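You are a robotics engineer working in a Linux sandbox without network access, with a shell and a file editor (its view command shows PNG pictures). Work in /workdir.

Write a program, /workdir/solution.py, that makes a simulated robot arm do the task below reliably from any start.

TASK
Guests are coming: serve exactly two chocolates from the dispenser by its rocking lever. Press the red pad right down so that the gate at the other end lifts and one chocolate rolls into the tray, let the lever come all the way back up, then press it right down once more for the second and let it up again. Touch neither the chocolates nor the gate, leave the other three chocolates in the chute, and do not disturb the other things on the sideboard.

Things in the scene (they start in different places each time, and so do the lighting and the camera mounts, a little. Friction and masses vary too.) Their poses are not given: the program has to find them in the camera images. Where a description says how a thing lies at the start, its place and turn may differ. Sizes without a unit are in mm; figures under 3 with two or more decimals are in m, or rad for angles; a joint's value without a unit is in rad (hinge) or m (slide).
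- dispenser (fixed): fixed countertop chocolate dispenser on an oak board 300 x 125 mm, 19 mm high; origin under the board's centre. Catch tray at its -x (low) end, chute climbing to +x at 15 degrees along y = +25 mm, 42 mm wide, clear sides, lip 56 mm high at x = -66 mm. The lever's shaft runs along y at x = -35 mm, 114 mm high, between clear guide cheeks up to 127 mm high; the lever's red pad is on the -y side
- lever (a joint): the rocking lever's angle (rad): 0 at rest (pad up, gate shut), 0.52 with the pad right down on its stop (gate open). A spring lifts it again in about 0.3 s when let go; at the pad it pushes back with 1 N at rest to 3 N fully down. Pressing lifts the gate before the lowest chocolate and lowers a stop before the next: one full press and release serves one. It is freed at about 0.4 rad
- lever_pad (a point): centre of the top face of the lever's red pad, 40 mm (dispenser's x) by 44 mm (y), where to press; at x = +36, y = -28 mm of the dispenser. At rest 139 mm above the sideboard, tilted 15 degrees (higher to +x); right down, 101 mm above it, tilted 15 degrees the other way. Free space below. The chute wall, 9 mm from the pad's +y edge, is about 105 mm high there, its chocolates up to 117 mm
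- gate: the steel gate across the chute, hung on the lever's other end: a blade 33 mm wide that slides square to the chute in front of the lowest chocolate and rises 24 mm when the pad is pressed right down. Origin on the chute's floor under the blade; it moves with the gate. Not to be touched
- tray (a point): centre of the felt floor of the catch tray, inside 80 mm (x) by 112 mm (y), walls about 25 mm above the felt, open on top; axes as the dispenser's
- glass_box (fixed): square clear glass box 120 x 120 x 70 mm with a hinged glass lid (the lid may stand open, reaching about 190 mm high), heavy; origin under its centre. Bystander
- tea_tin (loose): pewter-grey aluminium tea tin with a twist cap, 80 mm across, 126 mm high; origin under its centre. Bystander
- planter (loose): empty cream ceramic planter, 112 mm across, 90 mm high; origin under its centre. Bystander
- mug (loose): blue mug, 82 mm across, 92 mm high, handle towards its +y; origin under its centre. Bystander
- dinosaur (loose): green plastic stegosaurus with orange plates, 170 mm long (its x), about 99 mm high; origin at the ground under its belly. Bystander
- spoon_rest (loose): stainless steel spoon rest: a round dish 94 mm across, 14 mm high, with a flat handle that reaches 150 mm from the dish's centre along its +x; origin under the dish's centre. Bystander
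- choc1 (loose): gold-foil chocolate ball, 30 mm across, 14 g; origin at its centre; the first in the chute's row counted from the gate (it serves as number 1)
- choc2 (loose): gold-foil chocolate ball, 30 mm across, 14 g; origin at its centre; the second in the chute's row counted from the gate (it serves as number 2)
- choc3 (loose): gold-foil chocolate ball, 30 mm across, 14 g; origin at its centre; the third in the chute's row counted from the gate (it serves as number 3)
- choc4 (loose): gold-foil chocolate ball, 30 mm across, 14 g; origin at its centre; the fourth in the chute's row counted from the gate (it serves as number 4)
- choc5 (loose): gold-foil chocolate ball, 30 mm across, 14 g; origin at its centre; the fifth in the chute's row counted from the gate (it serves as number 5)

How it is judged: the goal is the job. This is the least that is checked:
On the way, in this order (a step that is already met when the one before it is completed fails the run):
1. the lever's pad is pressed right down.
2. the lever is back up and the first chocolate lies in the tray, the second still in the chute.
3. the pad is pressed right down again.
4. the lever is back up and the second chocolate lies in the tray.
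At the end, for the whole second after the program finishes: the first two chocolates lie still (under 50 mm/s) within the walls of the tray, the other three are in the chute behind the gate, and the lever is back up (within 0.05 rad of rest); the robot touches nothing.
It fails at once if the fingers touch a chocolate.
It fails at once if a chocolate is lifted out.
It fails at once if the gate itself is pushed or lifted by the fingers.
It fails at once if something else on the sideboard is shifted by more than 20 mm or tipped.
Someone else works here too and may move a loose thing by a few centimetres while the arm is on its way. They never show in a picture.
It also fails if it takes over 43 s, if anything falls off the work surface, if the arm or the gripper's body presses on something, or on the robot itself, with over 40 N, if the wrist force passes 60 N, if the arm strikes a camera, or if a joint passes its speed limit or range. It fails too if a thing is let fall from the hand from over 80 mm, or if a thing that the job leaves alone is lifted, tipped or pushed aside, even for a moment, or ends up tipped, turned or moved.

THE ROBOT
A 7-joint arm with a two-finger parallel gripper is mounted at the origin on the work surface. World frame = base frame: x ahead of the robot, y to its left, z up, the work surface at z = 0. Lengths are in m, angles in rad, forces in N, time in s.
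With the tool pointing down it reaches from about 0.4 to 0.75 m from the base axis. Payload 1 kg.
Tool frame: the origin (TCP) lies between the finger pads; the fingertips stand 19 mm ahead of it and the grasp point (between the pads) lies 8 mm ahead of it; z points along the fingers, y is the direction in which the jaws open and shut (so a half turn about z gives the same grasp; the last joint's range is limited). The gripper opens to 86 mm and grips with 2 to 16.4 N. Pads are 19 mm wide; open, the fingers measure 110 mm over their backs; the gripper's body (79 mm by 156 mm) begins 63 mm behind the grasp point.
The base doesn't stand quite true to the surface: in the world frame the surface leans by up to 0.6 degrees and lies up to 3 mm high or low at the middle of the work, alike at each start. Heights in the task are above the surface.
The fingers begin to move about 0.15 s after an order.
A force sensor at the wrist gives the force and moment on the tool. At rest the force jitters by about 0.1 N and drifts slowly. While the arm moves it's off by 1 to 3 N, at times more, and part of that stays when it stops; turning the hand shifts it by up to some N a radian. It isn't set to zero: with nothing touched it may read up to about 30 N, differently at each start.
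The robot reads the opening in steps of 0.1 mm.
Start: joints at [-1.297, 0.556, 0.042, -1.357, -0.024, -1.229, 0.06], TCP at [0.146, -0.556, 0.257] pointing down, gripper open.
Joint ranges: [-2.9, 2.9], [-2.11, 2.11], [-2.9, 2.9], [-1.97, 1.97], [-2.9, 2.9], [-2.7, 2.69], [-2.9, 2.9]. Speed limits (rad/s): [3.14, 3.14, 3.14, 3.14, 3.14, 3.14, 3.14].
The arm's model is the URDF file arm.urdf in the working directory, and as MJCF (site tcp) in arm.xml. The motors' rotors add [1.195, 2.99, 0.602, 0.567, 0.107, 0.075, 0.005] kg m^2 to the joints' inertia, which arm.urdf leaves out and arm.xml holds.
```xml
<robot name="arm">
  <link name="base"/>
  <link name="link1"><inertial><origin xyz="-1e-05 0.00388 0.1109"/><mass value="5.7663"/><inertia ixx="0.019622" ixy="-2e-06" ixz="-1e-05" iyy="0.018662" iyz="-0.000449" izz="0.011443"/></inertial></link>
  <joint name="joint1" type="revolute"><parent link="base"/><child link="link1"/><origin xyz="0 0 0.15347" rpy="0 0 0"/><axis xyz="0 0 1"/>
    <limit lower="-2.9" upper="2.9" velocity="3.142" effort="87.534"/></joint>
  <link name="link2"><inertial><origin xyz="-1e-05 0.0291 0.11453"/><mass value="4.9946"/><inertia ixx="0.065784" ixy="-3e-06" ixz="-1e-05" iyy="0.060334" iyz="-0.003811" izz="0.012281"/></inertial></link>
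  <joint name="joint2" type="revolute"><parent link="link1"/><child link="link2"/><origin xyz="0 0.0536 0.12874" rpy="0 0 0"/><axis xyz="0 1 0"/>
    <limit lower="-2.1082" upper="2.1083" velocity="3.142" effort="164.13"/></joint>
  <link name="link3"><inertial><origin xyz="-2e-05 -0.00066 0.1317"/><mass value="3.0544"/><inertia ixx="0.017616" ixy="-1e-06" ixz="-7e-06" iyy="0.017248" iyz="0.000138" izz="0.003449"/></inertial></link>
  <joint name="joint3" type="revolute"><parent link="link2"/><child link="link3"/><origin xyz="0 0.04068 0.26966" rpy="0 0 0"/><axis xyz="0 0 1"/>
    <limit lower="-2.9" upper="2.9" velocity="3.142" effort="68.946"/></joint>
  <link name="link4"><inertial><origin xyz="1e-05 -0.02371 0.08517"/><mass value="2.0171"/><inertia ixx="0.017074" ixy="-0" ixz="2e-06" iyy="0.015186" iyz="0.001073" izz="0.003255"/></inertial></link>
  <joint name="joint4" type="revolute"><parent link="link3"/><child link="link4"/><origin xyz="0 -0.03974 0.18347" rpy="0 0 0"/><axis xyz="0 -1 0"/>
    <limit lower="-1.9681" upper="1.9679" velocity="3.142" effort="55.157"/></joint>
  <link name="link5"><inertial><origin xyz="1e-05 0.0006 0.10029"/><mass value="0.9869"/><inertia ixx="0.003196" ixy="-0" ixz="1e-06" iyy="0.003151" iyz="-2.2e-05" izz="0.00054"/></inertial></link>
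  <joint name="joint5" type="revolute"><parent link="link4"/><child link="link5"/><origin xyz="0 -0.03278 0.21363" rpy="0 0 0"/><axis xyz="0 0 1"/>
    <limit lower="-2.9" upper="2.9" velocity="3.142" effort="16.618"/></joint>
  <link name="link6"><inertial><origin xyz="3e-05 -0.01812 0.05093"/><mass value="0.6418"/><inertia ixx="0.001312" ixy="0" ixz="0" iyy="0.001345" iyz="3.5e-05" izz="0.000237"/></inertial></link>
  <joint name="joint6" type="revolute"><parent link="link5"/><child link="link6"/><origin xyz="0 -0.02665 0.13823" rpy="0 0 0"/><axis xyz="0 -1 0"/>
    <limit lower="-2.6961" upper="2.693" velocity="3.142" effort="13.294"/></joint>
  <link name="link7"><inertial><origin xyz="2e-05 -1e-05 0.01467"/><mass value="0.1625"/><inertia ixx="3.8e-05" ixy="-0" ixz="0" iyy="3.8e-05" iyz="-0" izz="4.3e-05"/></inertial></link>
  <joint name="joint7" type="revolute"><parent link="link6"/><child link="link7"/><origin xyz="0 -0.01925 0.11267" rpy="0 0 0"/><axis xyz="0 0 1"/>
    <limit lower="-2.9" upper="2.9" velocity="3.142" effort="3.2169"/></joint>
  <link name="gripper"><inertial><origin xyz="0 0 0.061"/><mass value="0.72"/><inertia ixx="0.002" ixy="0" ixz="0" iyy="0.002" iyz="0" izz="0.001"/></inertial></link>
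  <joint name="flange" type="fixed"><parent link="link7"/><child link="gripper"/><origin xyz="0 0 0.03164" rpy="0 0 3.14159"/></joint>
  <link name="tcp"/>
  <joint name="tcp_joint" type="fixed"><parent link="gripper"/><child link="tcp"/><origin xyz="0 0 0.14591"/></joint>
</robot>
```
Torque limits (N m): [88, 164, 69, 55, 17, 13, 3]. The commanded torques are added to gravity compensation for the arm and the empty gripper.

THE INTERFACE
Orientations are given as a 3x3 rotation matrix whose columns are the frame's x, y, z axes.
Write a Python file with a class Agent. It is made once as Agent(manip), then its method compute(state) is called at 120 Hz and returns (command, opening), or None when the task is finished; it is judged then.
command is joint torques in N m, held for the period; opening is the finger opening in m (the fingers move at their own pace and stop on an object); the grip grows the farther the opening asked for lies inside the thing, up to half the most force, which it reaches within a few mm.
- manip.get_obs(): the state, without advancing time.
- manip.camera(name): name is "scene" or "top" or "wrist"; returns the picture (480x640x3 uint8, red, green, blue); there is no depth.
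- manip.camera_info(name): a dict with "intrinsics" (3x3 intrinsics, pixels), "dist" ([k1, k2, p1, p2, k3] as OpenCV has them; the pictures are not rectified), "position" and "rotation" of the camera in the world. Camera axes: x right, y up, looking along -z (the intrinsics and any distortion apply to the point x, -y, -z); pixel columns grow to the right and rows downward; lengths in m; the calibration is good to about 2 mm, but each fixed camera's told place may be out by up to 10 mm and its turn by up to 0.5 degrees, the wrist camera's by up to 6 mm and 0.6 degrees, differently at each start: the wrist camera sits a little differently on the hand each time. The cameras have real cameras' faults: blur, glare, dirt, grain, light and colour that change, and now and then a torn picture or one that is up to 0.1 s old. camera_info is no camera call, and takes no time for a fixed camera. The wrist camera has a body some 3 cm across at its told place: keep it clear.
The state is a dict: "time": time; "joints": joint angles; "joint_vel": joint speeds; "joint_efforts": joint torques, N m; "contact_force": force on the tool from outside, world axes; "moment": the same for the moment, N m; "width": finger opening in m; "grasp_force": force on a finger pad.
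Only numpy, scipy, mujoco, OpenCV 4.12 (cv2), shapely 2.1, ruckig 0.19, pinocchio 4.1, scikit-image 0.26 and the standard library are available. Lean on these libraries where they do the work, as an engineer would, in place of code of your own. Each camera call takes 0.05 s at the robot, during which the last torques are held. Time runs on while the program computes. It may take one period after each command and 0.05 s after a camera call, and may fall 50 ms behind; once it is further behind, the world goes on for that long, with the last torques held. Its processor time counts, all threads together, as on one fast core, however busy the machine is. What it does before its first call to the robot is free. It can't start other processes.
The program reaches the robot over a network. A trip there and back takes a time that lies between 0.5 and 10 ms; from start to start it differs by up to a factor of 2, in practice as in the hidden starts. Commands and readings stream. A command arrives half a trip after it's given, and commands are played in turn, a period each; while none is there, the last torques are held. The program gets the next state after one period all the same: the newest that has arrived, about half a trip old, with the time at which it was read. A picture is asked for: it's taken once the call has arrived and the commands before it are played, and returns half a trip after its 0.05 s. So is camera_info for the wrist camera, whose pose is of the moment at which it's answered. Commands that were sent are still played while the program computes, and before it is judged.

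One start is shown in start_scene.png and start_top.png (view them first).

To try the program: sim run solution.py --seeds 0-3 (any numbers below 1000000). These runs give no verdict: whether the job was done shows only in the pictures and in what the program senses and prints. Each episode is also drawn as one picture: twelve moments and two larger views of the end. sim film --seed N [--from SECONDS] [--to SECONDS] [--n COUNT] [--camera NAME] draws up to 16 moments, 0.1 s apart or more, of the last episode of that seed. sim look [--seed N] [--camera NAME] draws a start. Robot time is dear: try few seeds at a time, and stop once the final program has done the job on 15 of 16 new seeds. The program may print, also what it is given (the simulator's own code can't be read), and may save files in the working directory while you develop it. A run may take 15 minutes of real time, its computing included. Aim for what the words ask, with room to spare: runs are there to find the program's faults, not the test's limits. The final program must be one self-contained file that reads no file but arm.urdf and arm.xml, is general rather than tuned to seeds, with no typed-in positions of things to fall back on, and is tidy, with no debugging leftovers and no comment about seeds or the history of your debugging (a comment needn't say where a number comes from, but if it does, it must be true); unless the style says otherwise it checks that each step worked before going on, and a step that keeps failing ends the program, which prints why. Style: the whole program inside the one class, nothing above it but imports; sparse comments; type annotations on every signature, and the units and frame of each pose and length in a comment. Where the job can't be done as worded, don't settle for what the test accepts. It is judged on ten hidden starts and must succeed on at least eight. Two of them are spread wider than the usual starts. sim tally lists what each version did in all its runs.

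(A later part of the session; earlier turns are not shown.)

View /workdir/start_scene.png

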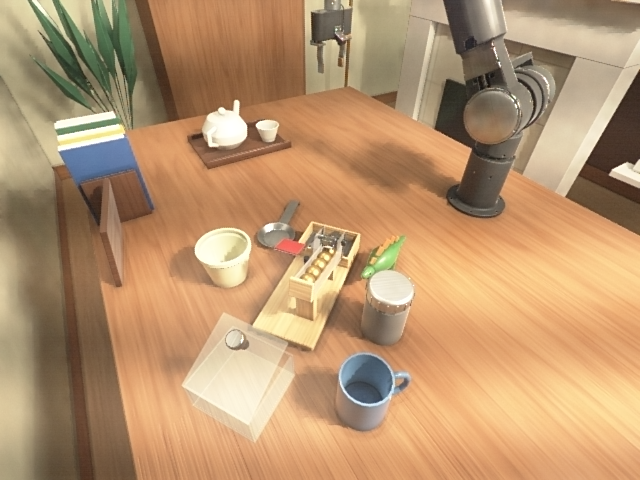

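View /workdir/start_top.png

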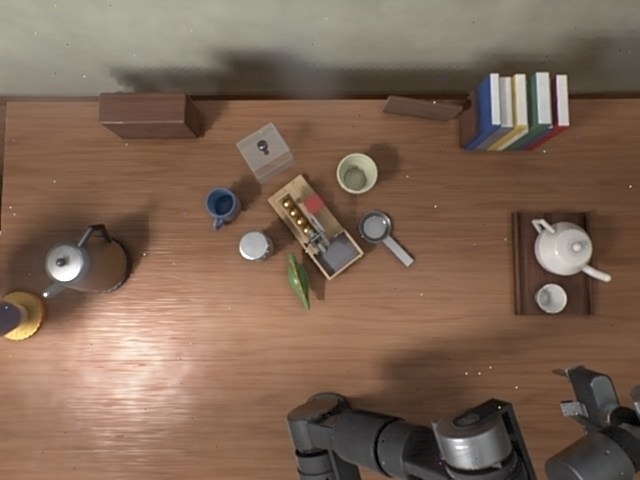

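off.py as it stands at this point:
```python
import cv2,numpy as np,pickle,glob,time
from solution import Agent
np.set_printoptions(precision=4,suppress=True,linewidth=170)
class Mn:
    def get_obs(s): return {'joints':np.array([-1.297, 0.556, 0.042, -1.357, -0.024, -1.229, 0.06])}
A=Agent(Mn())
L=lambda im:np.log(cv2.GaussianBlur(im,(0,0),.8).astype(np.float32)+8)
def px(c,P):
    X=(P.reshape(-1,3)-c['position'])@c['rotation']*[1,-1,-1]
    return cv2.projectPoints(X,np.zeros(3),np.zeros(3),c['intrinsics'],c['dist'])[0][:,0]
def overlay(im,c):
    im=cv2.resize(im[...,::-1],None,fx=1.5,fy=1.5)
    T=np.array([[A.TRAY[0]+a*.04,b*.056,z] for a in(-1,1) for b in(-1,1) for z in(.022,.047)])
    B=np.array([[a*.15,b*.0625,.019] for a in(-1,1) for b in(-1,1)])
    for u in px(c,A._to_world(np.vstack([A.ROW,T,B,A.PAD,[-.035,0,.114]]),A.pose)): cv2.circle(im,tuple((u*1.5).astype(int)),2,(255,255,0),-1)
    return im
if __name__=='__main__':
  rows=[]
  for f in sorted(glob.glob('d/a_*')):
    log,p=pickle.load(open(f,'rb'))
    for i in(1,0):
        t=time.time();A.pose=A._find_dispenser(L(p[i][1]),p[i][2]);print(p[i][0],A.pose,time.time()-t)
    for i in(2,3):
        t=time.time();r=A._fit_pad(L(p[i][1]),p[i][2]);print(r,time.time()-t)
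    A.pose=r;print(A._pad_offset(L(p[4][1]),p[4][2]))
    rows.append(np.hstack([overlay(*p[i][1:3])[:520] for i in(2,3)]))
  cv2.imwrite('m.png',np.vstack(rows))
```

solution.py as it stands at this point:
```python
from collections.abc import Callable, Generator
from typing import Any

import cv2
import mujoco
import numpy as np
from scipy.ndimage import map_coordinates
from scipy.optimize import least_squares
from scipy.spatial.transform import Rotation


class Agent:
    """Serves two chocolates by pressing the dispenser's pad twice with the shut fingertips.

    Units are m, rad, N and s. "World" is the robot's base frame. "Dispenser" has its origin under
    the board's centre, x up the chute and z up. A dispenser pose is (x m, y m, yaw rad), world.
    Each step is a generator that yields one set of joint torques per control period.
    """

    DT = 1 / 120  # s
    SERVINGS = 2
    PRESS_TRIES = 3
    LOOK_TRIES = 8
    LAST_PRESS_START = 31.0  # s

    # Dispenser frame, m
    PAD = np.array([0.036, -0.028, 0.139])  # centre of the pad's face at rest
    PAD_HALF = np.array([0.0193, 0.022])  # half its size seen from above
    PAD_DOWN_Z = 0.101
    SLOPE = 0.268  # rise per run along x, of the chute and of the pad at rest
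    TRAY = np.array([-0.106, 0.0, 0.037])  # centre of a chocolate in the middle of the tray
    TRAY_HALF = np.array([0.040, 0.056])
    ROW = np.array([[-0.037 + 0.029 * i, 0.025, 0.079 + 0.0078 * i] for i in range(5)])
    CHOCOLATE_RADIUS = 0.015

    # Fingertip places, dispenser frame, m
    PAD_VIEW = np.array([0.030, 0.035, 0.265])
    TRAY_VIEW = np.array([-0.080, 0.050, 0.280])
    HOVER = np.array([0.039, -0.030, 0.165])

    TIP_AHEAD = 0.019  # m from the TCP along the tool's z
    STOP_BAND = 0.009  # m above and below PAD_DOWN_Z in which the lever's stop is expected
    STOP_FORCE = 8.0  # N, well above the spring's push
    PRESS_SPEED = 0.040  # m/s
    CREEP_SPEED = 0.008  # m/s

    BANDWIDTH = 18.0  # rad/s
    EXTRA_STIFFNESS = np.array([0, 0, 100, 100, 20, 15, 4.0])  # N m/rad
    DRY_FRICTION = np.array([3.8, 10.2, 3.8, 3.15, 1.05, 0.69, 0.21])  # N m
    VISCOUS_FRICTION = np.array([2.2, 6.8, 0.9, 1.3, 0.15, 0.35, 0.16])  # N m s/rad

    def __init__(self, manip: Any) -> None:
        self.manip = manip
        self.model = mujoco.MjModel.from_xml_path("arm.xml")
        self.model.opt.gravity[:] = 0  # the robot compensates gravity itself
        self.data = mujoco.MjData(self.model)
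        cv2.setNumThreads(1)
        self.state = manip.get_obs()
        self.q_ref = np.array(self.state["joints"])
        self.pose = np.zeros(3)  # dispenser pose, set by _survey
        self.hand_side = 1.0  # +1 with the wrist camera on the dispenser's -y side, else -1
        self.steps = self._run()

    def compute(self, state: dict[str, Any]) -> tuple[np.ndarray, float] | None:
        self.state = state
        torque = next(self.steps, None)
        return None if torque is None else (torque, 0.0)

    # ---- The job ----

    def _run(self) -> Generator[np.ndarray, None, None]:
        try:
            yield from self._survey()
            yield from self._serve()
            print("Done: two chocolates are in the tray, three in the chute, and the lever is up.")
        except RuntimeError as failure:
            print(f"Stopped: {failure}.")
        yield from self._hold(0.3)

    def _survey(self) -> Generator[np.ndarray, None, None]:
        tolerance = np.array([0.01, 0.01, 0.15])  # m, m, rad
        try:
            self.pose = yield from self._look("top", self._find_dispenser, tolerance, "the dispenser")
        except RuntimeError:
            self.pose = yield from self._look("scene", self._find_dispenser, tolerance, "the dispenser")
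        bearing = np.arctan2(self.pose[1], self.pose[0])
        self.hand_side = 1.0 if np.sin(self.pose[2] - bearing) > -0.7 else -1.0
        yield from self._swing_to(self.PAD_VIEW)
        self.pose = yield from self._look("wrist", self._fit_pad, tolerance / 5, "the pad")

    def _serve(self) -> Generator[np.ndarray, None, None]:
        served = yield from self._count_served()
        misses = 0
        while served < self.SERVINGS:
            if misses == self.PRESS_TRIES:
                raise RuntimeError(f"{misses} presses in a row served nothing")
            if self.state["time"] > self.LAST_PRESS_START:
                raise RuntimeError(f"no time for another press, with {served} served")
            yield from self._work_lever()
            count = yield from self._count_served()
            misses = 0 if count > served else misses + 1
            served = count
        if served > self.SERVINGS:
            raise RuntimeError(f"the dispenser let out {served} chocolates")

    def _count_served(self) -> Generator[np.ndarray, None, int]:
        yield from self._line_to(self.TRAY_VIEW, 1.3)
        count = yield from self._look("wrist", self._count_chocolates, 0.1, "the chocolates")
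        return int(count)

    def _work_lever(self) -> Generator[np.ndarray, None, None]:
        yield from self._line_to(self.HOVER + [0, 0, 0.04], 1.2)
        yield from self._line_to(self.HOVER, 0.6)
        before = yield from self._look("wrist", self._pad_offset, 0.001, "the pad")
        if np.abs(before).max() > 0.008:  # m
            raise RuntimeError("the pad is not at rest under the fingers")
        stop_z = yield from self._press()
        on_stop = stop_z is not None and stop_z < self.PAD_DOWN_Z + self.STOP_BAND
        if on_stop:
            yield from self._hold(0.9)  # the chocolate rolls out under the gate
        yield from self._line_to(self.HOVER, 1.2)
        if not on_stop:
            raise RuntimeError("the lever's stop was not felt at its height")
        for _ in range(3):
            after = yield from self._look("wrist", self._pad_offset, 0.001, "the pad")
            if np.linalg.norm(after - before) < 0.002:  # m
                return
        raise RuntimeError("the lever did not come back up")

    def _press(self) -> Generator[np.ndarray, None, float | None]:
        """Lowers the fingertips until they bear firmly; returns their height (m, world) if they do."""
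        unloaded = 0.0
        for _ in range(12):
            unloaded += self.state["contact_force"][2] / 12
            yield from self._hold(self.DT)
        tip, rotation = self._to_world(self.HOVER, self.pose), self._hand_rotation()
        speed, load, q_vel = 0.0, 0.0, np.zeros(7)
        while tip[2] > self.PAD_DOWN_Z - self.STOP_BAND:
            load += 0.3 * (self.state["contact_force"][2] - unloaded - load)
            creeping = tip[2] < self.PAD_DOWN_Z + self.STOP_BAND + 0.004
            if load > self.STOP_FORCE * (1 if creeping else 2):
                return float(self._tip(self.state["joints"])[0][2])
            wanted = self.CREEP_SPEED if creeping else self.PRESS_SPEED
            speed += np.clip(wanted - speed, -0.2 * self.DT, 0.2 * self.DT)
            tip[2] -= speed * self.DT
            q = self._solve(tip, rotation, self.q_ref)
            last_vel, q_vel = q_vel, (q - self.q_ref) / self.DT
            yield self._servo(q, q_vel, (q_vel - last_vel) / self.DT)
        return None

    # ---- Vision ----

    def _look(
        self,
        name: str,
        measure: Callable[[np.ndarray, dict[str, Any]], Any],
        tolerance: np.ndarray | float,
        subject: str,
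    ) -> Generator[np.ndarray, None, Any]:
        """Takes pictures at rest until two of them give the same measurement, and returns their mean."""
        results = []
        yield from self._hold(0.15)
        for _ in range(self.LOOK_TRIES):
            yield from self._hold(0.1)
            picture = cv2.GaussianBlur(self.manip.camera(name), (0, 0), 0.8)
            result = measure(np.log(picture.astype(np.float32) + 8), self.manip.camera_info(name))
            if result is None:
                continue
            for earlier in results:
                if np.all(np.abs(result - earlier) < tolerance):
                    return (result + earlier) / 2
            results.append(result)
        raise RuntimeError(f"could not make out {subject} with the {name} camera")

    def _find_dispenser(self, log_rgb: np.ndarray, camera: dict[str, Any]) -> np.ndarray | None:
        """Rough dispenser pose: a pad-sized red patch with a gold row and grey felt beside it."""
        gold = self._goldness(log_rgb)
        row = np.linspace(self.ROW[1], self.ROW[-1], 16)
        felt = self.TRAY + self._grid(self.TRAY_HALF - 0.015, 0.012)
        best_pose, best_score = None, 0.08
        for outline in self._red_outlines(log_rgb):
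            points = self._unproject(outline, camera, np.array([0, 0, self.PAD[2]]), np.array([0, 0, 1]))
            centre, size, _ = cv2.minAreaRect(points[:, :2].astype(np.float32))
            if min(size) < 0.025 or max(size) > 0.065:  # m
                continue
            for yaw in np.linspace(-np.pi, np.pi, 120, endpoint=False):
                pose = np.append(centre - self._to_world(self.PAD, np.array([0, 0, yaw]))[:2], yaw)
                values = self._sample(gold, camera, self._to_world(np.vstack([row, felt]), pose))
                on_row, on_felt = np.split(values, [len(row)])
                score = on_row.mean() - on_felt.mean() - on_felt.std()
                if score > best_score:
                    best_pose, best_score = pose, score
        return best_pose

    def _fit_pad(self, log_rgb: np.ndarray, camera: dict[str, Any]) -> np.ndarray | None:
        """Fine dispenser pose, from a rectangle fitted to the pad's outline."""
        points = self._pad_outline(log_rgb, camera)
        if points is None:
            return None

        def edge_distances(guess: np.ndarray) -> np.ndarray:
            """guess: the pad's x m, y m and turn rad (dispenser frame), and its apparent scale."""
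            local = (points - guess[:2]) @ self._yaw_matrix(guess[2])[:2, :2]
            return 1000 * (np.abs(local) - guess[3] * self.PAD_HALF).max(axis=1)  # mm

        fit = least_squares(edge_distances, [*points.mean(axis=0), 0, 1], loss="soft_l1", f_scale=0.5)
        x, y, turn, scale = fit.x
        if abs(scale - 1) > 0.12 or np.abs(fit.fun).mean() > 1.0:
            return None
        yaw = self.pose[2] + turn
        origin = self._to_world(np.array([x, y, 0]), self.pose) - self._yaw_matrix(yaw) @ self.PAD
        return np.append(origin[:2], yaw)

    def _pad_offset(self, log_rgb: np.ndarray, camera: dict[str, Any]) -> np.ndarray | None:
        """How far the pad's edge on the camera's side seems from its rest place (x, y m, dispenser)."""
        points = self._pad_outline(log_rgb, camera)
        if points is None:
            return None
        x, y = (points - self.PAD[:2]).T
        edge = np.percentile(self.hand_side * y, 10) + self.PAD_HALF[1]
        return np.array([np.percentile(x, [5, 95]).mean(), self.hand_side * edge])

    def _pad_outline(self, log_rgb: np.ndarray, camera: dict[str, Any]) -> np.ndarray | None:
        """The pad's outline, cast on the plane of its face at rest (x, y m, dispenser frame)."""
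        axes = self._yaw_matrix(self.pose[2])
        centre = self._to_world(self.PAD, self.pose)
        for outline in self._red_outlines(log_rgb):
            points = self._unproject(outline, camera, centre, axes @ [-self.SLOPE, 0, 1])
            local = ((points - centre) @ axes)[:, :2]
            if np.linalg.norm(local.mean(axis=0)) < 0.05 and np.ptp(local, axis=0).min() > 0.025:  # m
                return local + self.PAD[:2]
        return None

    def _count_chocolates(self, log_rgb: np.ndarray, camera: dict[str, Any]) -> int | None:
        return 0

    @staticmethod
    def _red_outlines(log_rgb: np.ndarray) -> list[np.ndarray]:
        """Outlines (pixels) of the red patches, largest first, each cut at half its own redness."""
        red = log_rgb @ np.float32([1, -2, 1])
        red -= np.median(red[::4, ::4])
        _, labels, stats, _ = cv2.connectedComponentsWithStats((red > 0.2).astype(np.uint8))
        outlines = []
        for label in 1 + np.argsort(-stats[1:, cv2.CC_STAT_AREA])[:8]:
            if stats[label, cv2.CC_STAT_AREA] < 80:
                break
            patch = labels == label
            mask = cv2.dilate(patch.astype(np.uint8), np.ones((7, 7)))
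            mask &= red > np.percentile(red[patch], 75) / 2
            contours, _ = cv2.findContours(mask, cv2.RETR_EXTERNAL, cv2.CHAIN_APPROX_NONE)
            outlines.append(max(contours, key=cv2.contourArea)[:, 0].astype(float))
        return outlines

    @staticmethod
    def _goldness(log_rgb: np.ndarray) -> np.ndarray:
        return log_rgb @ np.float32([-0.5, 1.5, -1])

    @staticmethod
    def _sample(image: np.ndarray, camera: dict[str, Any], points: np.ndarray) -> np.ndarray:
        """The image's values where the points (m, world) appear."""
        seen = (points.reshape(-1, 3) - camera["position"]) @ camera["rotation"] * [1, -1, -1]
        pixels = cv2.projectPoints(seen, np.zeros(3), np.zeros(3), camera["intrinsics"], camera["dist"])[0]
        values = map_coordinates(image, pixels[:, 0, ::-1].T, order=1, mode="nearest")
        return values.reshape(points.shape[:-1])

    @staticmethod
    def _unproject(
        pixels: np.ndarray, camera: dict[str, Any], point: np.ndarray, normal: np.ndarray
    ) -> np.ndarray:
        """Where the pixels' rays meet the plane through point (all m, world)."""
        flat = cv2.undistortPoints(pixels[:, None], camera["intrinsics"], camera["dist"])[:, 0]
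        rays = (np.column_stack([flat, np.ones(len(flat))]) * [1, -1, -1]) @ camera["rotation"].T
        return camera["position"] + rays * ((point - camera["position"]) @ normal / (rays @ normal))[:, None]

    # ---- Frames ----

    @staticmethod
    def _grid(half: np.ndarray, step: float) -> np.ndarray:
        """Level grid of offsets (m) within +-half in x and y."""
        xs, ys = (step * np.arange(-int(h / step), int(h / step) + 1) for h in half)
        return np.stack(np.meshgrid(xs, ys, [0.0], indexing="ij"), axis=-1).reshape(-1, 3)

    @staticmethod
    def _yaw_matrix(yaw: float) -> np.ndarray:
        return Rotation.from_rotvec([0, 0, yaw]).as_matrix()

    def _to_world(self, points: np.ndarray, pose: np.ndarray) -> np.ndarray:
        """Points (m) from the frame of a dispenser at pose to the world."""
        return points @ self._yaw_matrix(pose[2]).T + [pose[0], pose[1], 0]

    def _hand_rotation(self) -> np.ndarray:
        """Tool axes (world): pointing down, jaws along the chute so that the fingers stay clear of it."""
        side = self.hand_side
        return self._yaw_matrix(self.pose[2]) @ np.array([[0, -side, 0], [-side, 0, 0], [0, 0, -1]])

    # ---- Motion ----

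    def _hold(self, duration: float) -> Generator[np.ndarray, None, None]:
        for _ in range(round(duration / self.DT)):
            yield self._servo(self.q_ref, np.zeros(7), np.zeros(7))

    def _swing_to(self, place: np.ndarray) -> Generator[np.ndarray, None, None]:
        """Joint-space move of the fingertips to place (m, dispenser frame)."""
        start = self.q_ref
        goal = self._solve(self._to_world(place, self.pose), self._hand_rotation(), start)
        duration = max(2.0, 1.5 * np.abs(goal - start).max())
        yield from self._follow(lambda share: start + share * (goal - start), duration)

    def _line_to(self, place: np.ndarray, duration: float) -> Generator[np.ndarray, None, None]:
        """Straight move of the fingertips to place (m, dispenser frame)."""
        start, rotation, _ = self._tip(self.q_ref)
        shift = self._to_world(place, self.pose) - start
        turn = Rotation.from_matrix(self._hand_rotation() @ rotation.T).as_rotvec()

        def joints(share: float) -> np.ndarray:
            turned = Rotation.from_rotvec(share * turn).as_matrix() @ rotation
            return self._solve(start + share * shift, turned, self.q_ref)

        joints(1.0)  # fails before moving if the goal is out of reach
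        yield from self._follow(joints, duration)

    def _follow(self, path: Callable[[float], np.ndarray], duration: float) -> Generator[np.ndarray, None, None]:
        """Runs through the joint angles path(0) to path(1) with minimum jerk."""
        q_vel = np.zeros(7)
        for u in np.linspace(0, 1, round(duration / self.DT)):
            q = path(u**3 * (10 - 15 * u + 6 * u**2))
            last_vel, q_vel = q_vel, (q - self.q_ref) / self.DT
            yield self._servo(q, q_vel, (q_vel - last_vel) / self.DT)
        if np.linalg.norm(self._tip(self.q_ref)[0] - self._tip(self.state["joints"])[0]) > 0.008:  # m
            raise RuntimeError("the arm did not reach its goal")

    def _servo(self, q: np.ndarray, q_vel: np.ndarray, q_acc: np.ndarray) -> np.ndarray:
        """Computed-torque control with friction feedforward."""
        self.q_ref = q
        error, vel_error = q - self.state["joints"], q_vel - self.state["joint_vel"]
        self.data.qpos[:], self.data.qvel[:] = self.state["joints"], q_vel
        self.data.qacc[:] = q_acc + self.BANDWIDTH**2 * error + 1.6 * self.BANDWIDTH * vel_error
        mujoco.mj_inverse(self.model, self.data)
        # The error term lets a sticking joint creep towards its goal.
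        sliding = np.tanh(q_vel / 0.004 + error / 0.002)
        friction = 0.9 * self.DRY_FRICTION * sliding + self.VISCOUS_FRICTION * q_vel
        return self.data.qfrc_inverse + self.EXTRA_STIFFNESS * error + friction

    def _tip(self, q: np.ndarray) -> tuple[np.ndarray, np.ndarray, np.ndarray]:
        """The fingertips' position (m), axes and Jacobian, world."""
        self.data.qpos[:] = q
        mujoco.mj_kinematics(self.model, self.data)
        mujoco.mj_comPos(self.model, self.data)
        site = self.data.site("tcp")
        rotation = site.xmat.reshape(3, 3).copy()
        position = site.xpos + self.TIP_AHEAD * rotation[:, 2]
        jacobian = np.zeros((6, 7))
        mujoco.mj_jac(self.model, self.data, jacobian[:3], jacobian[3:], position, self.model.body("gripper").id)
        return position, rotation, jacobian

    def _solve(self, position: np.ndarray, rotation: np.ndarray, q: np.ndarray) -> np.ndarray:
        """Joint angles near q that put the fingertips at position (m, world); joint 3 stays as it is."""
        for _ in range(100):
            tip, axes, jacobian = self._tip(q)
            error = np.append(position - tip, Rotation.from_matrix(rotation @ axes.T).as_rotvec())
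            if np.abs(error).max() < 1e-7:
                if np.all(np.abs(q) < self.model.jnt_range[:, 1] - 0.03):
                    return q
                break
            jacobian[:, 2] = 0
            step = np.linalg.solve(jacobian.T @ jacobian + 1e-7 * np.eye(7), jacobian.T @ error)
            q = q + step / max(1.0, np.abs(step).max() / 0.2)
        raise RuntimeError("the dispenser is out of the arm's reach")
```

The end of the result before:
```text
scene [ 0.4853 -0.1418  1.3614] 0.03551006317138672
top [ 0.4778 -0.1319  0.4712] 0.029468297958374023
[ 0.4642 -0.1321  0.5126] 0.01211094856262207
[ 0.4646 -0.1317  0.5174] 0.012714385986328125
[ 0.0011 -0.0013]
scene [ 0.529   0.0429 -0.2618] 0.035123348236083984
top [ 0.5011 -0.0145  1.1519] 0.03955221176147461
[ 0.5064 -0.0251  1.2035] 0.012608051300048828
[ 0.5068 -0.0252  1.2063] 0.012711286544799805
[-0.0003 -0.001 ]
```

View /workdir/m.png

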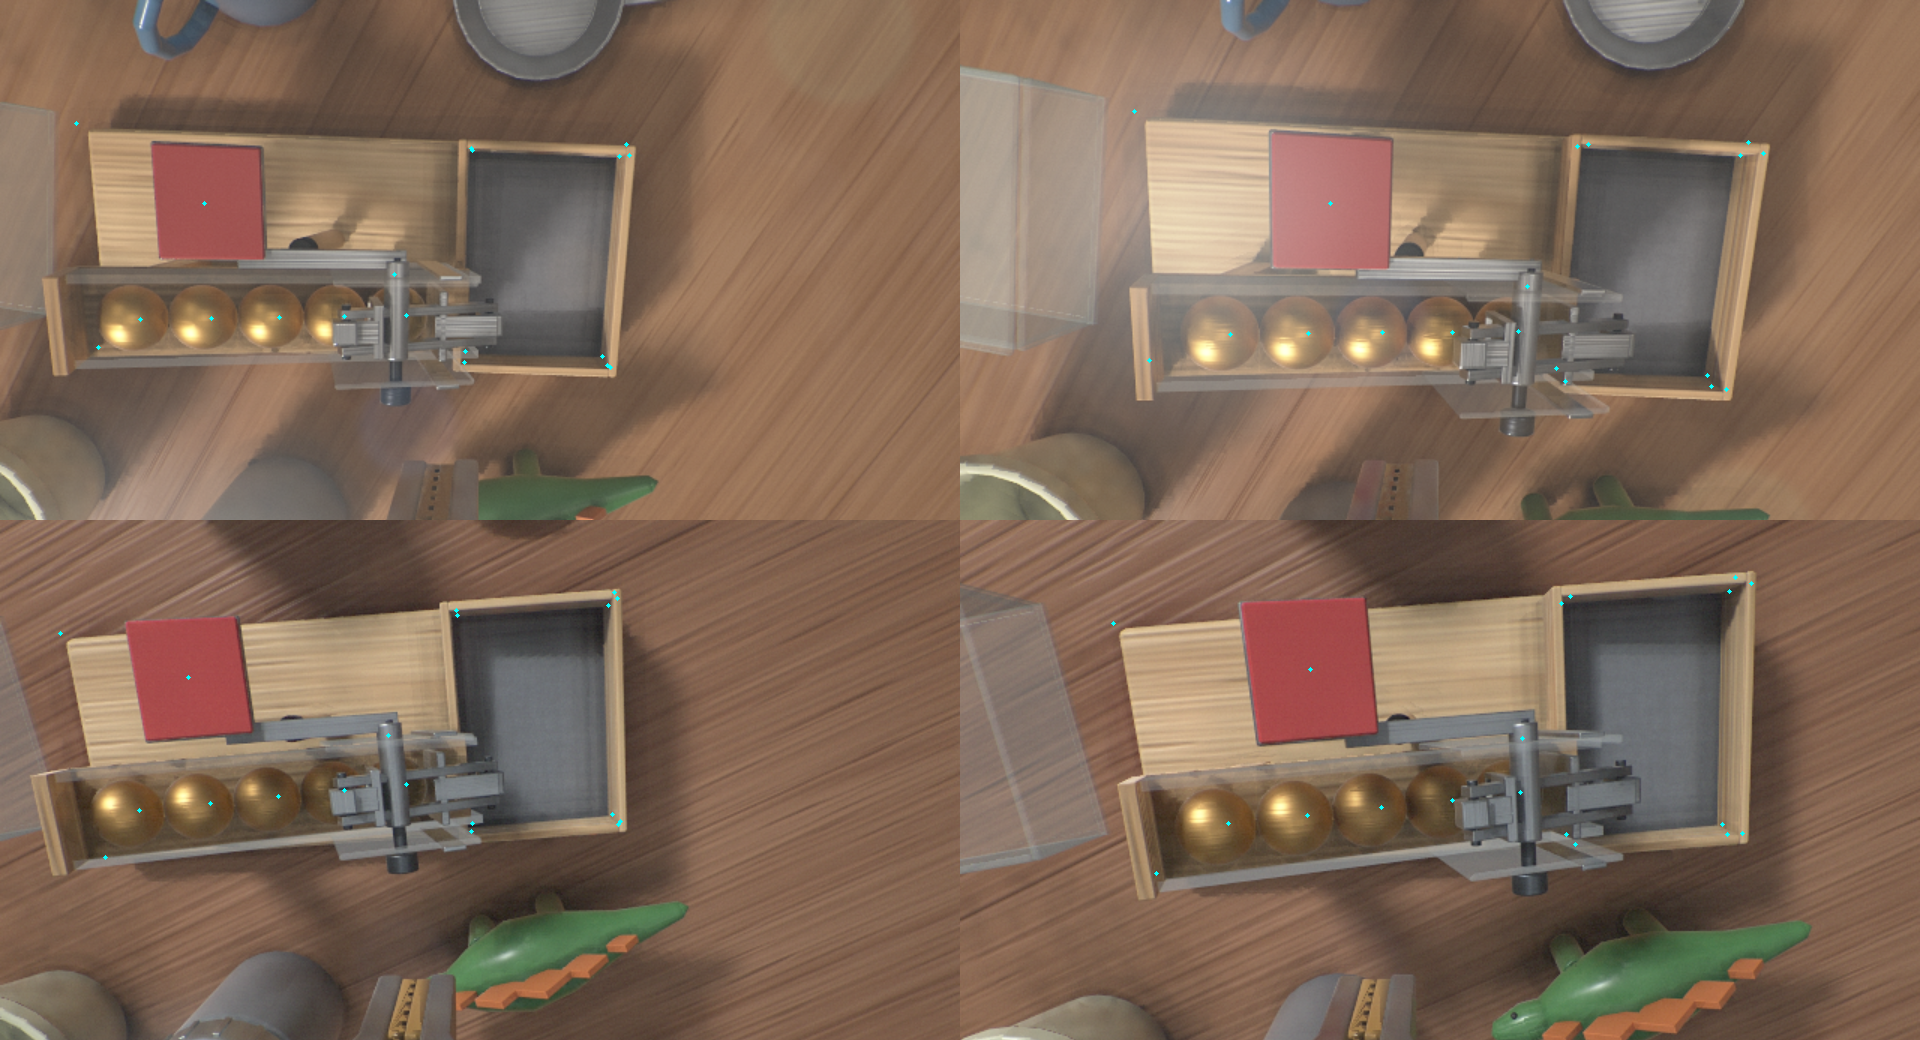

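```bash
cd /workdir; sed -i 's/\[-0.037 + 0.029 \* i, 0.025, 0.079 + 0.0078 \* i\]/[-0.032 + 0.029 * i, 0.025, 0.081 + 0.0078 * i]/; s/TRAY_VIEW = np.array(\[-0.080, 0.050, 0.280\])/TRAY_VIEW = np.array([-0.100, 0.040, 0.320])/' solution.py
cat > loc.py <<'E'
import numpy as np,mujoco,time,collections
from solution import Agent
np.set_printoptions(precision=3,suppress=True,linewidth=170)
Q0=np.array([-1.297, 0.556, 0.042, -1.357, -0.024, -1.229, 0.06])
class Mn:
    def get_obs(s): return {'joints':Q0}
for delay,fs in[(1,1),(2,1),(3,1),(2,.8),(2,1.25)]:
    A=Agent(Mn());A.pose=np.array([.5,-.03,.9])
    M=mujoco.MjModel.from_xml_path('arm.xml');M.opt.gravity[:]=0;M.opt.timestep=1/960;M.opt.noslip_iterations=5
    M.dof_frictionloss[:]=A.DRY_FRICTION*fs;M.dof_damping[:]=A.VISCOUS_FRICTION*fs;D=mujoco.MjData(M);D.qpos[:]=Q0
    ph=['']
    def job():
        for n,g in[('swing',A._swing_to(A.PAD_VIEW)),('h',A._hold(.5)),('tray',A._line_to(A.TRAY_VIEW,1.3)),('hov',A._line_to(A.HOVER,1.3)),('h2',A._hold(.5)),('press',A._press()),('h3',A._hold(.9)),('up',A._line_to(A.HOVER,1.2))]:
            ph[0]=n; r=yield from g
            if n=='press':print('stop',r)
    A.steps=job();buf=[np.zeros(7)]*delay;F=0;E=collections.defaultdict(list);cpu=0;n=0
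    while 1:
        t=time.process_time();r=A.compute(dict(time=D.time,joints=D.qpos.copy(),joint_vel=D.qvel+np.random.randn(7)*5e-4,contact_force=np.array([0,0,F])));cpu+=time.process_time()-t;n+=1
        if r is None:break
        buf.append(r[0]);u=buf.pop(0)
        for _ in range(8):
            p,R,J=A._tip(D.qpos);F=(p[2]<.139)*(1+(.139-p[2])*52)+max(0,.103-p[2])*2e4
            D.qfrc_applied[:]=u+J[2]*F;mujoco.mj_step(M,D)
        E[ph[0]].append([np.linalg.norm(p-A._tip(A.q_ref)[0])*1e3,F,abs(D.qvel).max()])
    print(delay,fs,'cpu ms',round(cpu/n*1e3,2),{k:np.max(v,0).round(2).tolist() for k,v in E.items()},E['h3'][-1])
bad=[]
for x in(.38,.42,.46,.55,.65,.7):
  for y in(-.25,0,.25):
    for yaw in range(-180,180,20):
        A.pose=np.array([x,y,np.radians(yaw)]);A.hand_side=1. if np.sin(A.pose[2]-np.arctan2(y,x))>-.7 else -1.;q=Q0
        try:
            for k,P in enumerate([A.PAD_VIEW,A.TRAY_VIEW,A.HOVER,A.HOVER-[0,0,.07]]): q=A._solve(A._to_world(P,A.pose),A._hand_rotation(),q)
        except RuntimeError: bad.append((x,y,yaw,k))
print(bad)
E
python3 loc.py
```

```bash
cd /workdir; for s in $(seq 10 33); do sim look --seed $s --camera top >/dev/null; done
cat > tops.py <<'E'
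from off import *
c=pickle.load(open('d/a_541_7.pkl','rb'))[1][0][2];T=[]
for f in sorted(glob.glob('pics/look_*')):
    if f.endswith('_7.png'):continue
    im=cv2.imread(f)[...,::-1].copy();l=L(im);A.pose=A._find_dispenser(l,c)
    if A.pose is None: print(f,None);continue
    red=l@np.float32([1,-2,1]);red-=np.median(red)
    print(f,A.pose,A._sample(red,c,A._to_world(A.PAD[None],A.pose)))
    u=(px(c,A._to_world(np.zeros(3),A.pose))[0]*1.5).astype(int);T.append(overlay(im,c)[u[1]-120:u[1]+120,u[0]-130:u[0]+130])
cv2.imwrite('m.png',np.vstack([np.hstack(T[i:i+6]) for i in range(0,len(T)-5,6)]))
E
python3 tops.py
```

View /workdir/m.png

```text
stop 0.102712095845801
1 1 cpu ms 0.27 {'swing': [4.38, 0.0, 1.26], 'h': [0.96, 0.0, 0.0], 'tray': [1.46, 0.0, 0.34], 'hov': [2.14, 0.0, 0.61], 'h2': [0.73, 0.0, 0.0], 'press': [2.54, 8.61, 0.11], 'h3': [2.55, 9.16, 0.02], 'up': [2.55, 9.15, 0.24]} [np.float64(2.552615930358737), np.float64(9.146712367638251), np.float64(2.7346555599099883e-06)]
stop 0.10269557318495647
2 1 cpu ms 0.27 {'swing': [4.45, 0.0, 1.26], 'h': [1.04, 0.0, 0.0], 'tray': [1.51, 0.0, 0.34], 'hov': [2.22, 0.0, 0.61], 'h2': [0.75, 0.0, 0.0], 'press': [2.6, 8.95, 0.11], 'h3': [2.65, 9.37, 0.01], 'up': [2.65, 9.36, 0.24]} [np.float64(2.6451446046772134), np.float64(9.358959557328653), np.float64(2.4468212259032046e-06)]
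stop 0.1026875447467534
3 1 cpu ms 0.27 {'swing': [4.49, 0.0, 1.26], 'h': [1.13, 0.0, 0.0], 'tray': [1.56, 0.0, 0.34], 'hov': [2.29, 0.0, 0.61], 'h2': [0.8, 0.0, 0.0], 'press': [2.61, 9.11, 0.11], 'h3': [2.68, 9.38, 0.02], 'up': [2.68, 9.37, 0.24]} [np.float64(2.6785529247391384), np.float64(9.37377057913451), np.float64(1.8465256719389014e-06)]
stop 0.10270877766909378
2 0.8 cpu ms 0.28 {'swing': [5.76, 0.0, 1.26], 'h': [0.24, 0.0, 0.12], 'tray': [2.13, 0.0, 0.34], 'hov': [3.25, 0.0, 0.61], 'h2': [0.61, 0.0, 0.11], 'press': [1.98, 8.67, 0.11], 'h3': [2.03, 9.37, 0.01], 'up': [2.03, 9.36, 0.23]} [np.float64(2.030333001674858), np.float64(9.356774219255769), np.float64(4.304813815938969e-06)]
stop 0.10270406703626112
2 1.25 cpu ms 0.29 {'swing': [2.81, 0.0, 1.26], 'h': [2.36, 0.0, 0.0], 'tray': [2.5, 0.0, 0.34], 'hov': [2.61, 0.0, 0.61], 'h2': [2.48, 0.0, 0.0], 'press': [3.65, 8.78, 0.1], 'h3': [3.71, 9.07, 0.01], 'up': [3.71, 8.77, 0.24]} [np.float64(3.711906249823368), np.float64(8.772505004358461), np.float64(2.3904002464462143e-06)]
[(0.38, -0.25, -180, 2), (0.38, -0.25, -160, 2), (0.38, -0.25, -140, 2), (0.38, -0.25, -120, 3), (0.38, -0.25, -100, 3), (0.38, -0.25, 120, 3), (0.38, -0.25, 140, 2), (0.38, -0.25, 160, 2), (0.38, 0, -180, 0), (0.38, 0, -160, 0), (0.38, 0, -140, 0), (0.38, 0, -120, 2), (0.38, 0, -100, 2), (0.38, 0, -80, 2), (0.38, 0, -60, 2), (0.38, 0, -40, 2), (0.38, 0, -20, 1), (0.38, 0, 0, 1), (0.38, 0, 20, 1), (0.38, 0, 40, 1), (0.38, 0, 60, 1), (0.38, 0, 80, 0), (0.38, 0, 100, 0), (0.38, 0, 120, 0), (0.38, 0, 140, 0), (0.38, 0, 160, 0), (0.38, 0.25, -180, 3), (0.38, 0.25, -160, 0), (0.38, 0.25, -140, 0), (0.38, 0.25, -120, 0), (0.38, 0.25, -100, 2), (0.38, 0.25, -80, 2), (0.38, 0.25, -60, 2), (0.38, 0.25, -40, 3), (0.42, -0.25, -180, 3), (0.42, -0.25, -160, 3), (0.42, -0.25, -140, 3), (0.42, -0.25, 160, 3), (0.42, 0, -180, 2), (0.42, 0, -160, 0), (0.42, 0, -140, 0), (0.42, 0, -120, 2), (0.42, 0, -100, 2), (0.42, 0, -80, 2), (0.42, 0, -60, 2), (0.42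, 0, -40, 3), (0.42, 0, -20, 3), (0.42, 0, 100, 3), (0.42, 0, 120, 3), (0.42, 0, 140, 2), (0.42, 0, 160, 2), (0.42, 0.25, -160, 0), (0.42, 0.25, -140, 0), (0.42, 0.25, -120, 0), (0.42, 0.25, -100, 3), (0.42, 0.25, -80, 3), (0.46, 0, -180, 2), (0.46, 0, -160, 0), (0.46, 0, -140, 0), (0.46, 0, -120, 2), (0.46, 0, -100, 2), (0.46, 0, -80, 3), (0.46, 0, 160, 3), (0.46, 0.25, -160, 0), (0.46, 0.25, -140, 0), (0.46, 0.25, -120, 0), (0.55, 0, -160, 0), (0.55, 0, -140, 0), (0.55, 0.25, -160, 0), (0.55, 0.25, -140, 0), (0.55, 0.25, -120, 0), (0.65, -0.25, -180, 1), (0.65, -0.25, -160, 0), (0.65, -0.25, -140, 1), (0.65, -0.25, -120, 1), (0.65, -0.25, 120, 1), (0.65, -0.25, 140, 1), (0.65, -0.25, 160, 1), (0.65, 0, -180, 1), (0.65, 0, -160, 0), (0.65, 0, -140, 0), (0.65, 0, -120, 1), (0.65, 0, 160, 1), (0.65, 0.25, -180, 1), (0.65, 0.25, -160, 0), (0.65, 0.25, -140, 0), (0.65, 0.25, -120, 0), (0.65, 0.25, -100, 1), (0.65, 0.25, -80, 1), (0.65, 0.25, -60, 1), (0.65, 0.25, 160, 1), (0.7, -0.25, -180, 1), (0.7, -0.25, -160, 0), (0.7, -0.25, -140, 0), (0.7, -0.25, -120, 0), (0.7, -0.25, -100, 0), (0.7, -0.25, -80, 0), (0.7, -0.25, -60, 0), (0.7, -0.25, -40, 0), (0.7, -0.25, -20, 0), (0.7, -0.25, 0, 0), (0.7, -0.25, 20, 2), (0.7, -0.25, 40, 2), (0.7, -0.25, 80, 1), (0.7, -0.25, 100, 1), (0.7, -0.25, 120, 1), (0.7, -0.25, 140, 1), (0.7, -0.25, 160, 1), (0.7, 0, -180, 1), (0.7, 0, -160, 0), (0.7, 0, -140, 0), (0.7, 0, -120, 1), (0.7, 0, -100, 1), (0.7, 0, -80, 1), (0.7, 0, 140, 1), (0.7, 0, 160, 1), (0.7, 0.25, -180, 1), (0.7, 0.25, -160, 0), (0.7, 0.25, -140, 0), (0.7, 0.25, -120, 0), (0.7, 0.25, -100, 0), (0.7, 0.25, -80, 0), (0.7, 0.25, -60, 0), (0.7, 0.25, -40, 0), (0.7, 0.25, -20, 0), (0.7, 0.25, 0, 0), (0.7, 0.25, 20, 0), (0.7, 0.25, 40, 0), (0.7, 0.25, 60, 2), (0.7, 0.25, 80, 2), (0.7, 0.25, 120, 1), (0.7, 0.25, 140, 1), (0.7, 0.25, 160, 1)]
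```

```text
pics/look_1.png [ 0.5026 -0.0165  1.2043] [0.774]
pics/look_10.png [0.5224 0.0591 0.4712] [0.7675]
pics/look_11.png [0.5076 0.0923 0.6283] [0.5928]
pics/look_12.png [0.5345 0.0877 1.0472] [0.8326]
pics/look_13.png [ 0.5709 -0.0143  0.3665] [0.8255]
pics/look_14.png [0.5053 0.0151 0.6807] [0.8011]
pics/look_15.png [ 0.4691 -0.155   0.6807] [0.8085]
pics/look_16.png [ 0.5222 -0.0756  0.4189] [0.7389]
pics/look_17.png [ 0.5378 -0.0107  0.4189] [0.684]
pics/look_18.png [ 0.4947 -0.0759  0.7854] [0.7189]
pics/look_19.png [0.4907 0.0109 0.4712] [0.7519]
pics/look_2.png [ 0.4602 -0.1134  0.4712] [0.6747]
pics/look_20.png [ 0.5292 -0.0548  0.9425] [0.7424]
pics/look_21.png [0.5647 0.1323 0.4712] [0.7217]
pics/look_22.png [ 0.4717 -0.0953  0.7854] [0.8819]
pics/look_23.png [ 0.5456 -0.1403  0.733 ] [0.8151]
pics/look_24.png [0.4927 0.0493 0.9425] [0.9464]
pics/look_25.png [ 0.5617 -0.1427  0.6283] [0.8652]
pics/look_26.png [0.5001 0.0799 0.4189] [0.7026]
pics/look_27.png [ 0.4679 -0.1308  0.6807] [0.8047]
pics/look_28.png [0.5131 0.008  0.7854] [0.8575]
pics/look_29.png [ 0.507  -0.0972  0.733 ] [0.6993]
pics/look_3.png [ 0.5483 -0.1015  0.8378] [0.8352]
pics/look_30.png [0.5188 0.0788 0.733 ] [0.6777]
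pics/look_31.png [ 0.5523 -0.0219  0.576 ] [0.6343]
pics/look_4.png [0.5492 0.1045 0.4712] [0.7143]
pics/look_5.png [0.5228 0.1105 0.576 ] [0.7896]
pics/look_6.png [ 0.451  -0.0776  0.6807] [0.8214]
pics/look_8.png [ 0.5711 -0.0493  0.4712] [0.7118]
pics/look_9.png [ 0.5125 -0.0997  0.4189] [0.5117]
```

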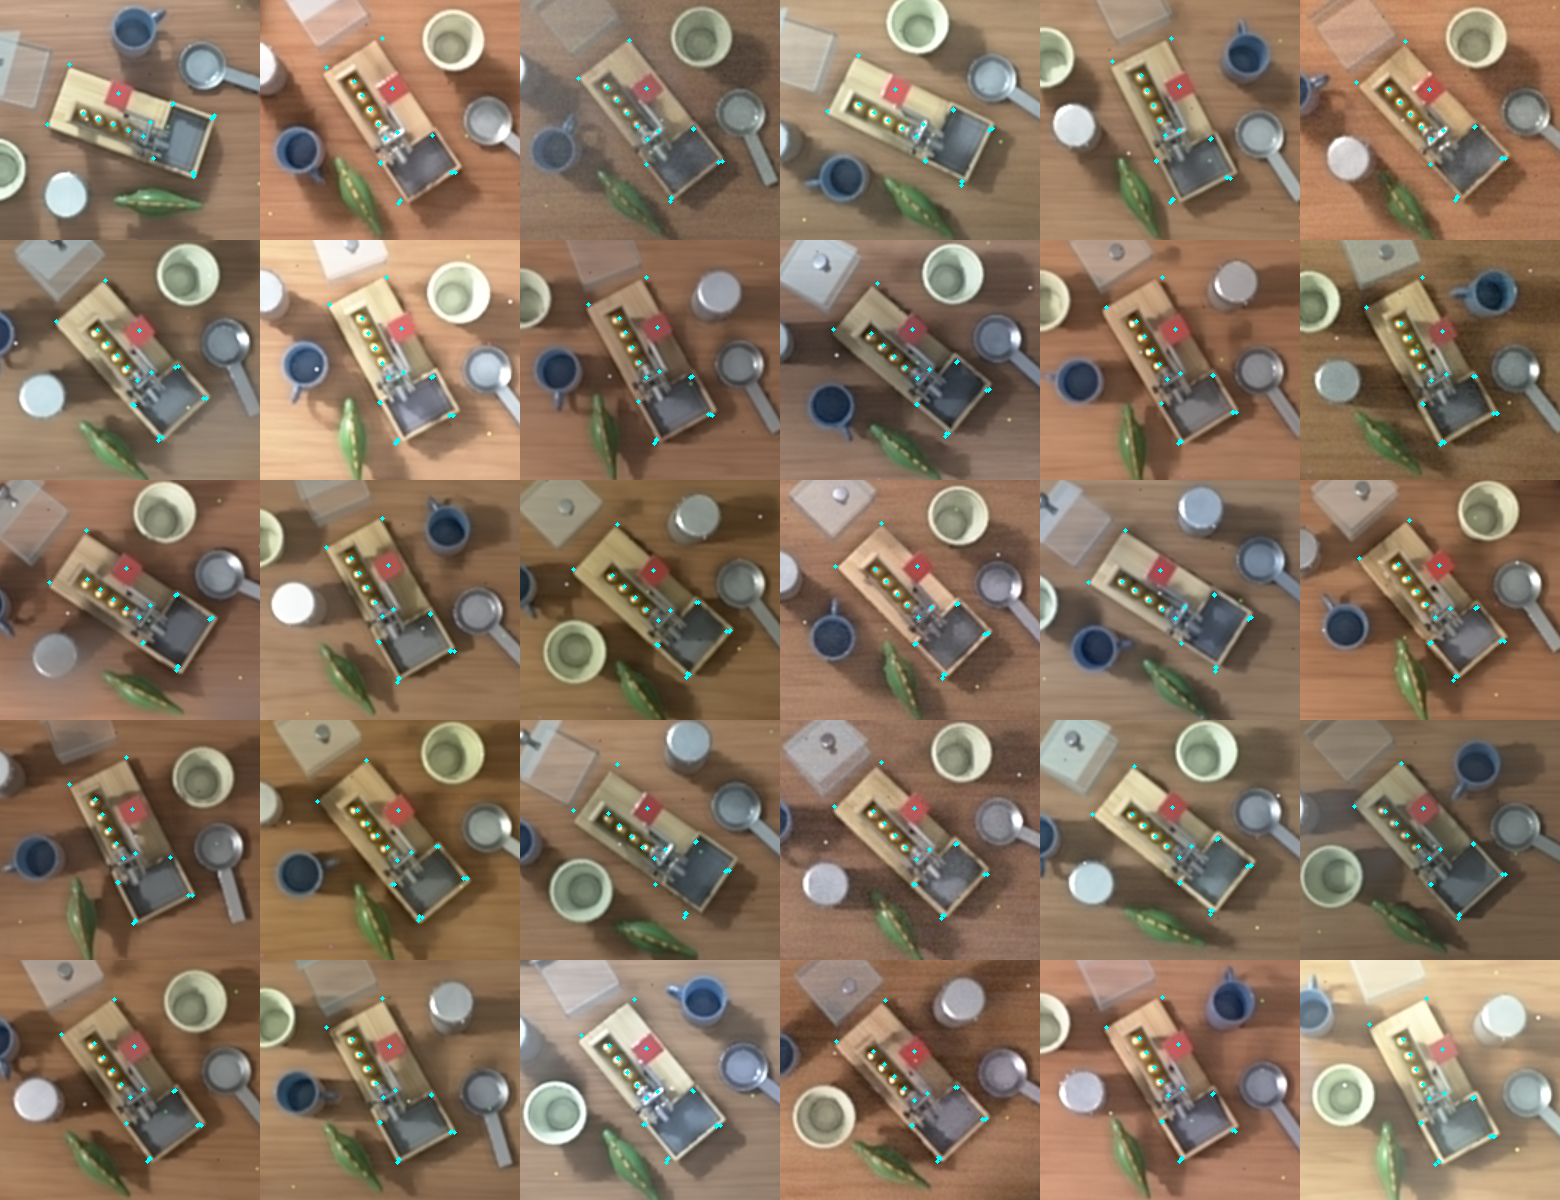

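```bash
cd /workdir; python3 - <<'E'
s=open('solution.py').read()
s=s.replace('''        try:
            self.pose = yield from self._look("top", self._find_dispenser, tolerance, "the dispenser")
        except RuntimeError:
            self.pose = yield from self._look("scene", self._find_dispenser, tolerance, "the dispenser")
''','''        self.pose = yield from self._look("top", self._find_dispenser, tolerance, "the dispenser")
''')
s=s.replace('''        start = self.q_ref
        goal = self._solve(self._to_world(place, self.pose), self._hand_rotation(), start)
''','''        start, target = self.q_ref, self._to_world(place, self.pose)
        facing = np.append(np.arctan2(target[1], target[0]), start[1:])
        goal = self._solve(target, self._hand_rotation(), facing)
''')
s=s.replace("while tip[2] > self.PAD_DOWN_Z - self.STOP_BAND:","while tip[2] > self.PAD_DOWN_Z - self.STOP_BAND - 0.004:")
open('solution.py','w').write(s)
E
cat > wrap.txt <<'E'

import pickle
Base=Agent
class Spy:
    def __init__(s,m): s.m=m; s.pics=[]
    def get_obs(s): return s.m.get_obs()
    def camera(s,n): s.im=s.m.camera(n); return s.im
    def camera_info(s,n): s.c=s.m.camera_info(n); return s.c
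class Agent(Base):
    def __init__(s,m): s.log=[]; s.np_=0; super().__init__(Spy(m))
    def compute(s,st):
        r=super().compute(st); s.log.append((st,s.q_ref))
        if r is None:
            tag=f'{s.pose[0]*1000:.0f}_{s.pose[1]*1000:.0f}'; print(tag); pickle.dump((s.log,s.manip.pics,s.pose),open(f'd/b_{tag}.pkl','wb'))
        return r
    def _look(s,name,measure,*a):
        seen=[]
        def f(l,c):
            r=measure(l,c); seen.append(r if r is None else np.round(r,4).tolist()); s.manip.pics.append((measure.__name__,s.manip.im,c,s.pose.copy(),s.np_,s.state['time'])); return r
        try: return (yield from super()._look(name,f,*a))
        finally: print('%.1f'%s.state['time'],measure.__name__,seen)
    def _press(s):
        r=yield from super()._press(); s.np_+=1; print('%.1f'%s.state['time'],'stop',r); return r
E
cat solution.py wrap.txt > dev2.py; echo "    def _count_chocolates(s,l,c): return s.np_" >> dev2.py
sim run dev2.py --seeds 2-3
```

```text
seed 2: ran (26.57 s, 0.07 s of it while the program computed)
  peaks (forces smoothed over 0.04 s; joint_speed as a share of its limit): {'wrist_N': 9.18, 'joint_speed': 0.34}
  printed:
    0.4 _find_dispenser [[0.4777, -0.1335, 0.5236], [0.4791, -0.1327, 0.5236]]
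    2.9 _fit_pad [[0.4649, -0.1312, 0.5192], [0.4649, -0.1313, 0.5198]]
    4.7 _count_chocolates [0, 0]
    7.0 _pad_offset [[0.0003, -0.0015], [0.0004, -0.0015]]
    10.4 stop 0.09847455859677312
    13.0 _pad_offset [[0.0004, -0.0016], [0.0003, -0.0016]]
    14.8 _count_chocolates [1, 1]
    17.0 _pad_offset [[0.0003, -0.0015], [0.0004, -0.0015]]
    20.5 stop 0.09845182916503875
    23.1 _pad_offset [[0.0004, -0.0016], [0.0003, -0.0016]]
    24.8 _count_chocolates [2, 2]
    Done: two chocolates are in the tray, three in the chute, and the lever is up.
    465_-131
seed 3: ran (26.59 s, 0.07 s of it while the program computed)
  peaks (forces smoothed over 0.04 s; joint_speed as a share of its limit): {'wrist_N': 9.01, 'joint_speed': 0.37}
  printed:
    0.4 _find_dispenser [[0.543, -0.0974, 0.8901], [0.5426, -0.0971, 0.8901]]
    2.9 _fit_pad [[0.5426, -0.093, 0.9184], [0.5426, -0.093, 0.9162]]
    4.6 _count_chocolates [0, 0]
    6.9 _pad_offset [[-0.0005, -0.0006], [-0.0005, -0.0007]]
    10.5 stop 0.09808069715703549
    13.0 _pad_offset [[-0.0005, -0.0007], [-0.0004, -0.0007]]
    14.8 _count_chocolates [1, 1]
    17.0 _pad_offset [[-0.0005, -0.0007], [-0.0005, -0.0007]]
    20.6 stop 0.09810393361017075
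    23.1 _pad_offset [[-0.0005, -0.0008], [-0.0004, -0.0007]]
    24.9 _count_chocolates [2, 2]
    Done: two chocolates are in the tray, three in the chute, and the lever is up.
    543_-93
seed 2 drawn, picture: /workdir/pics/film_5_2.png
seed 3 drawn, picture: /workdir/pics/film_5_3.png
2 run
```

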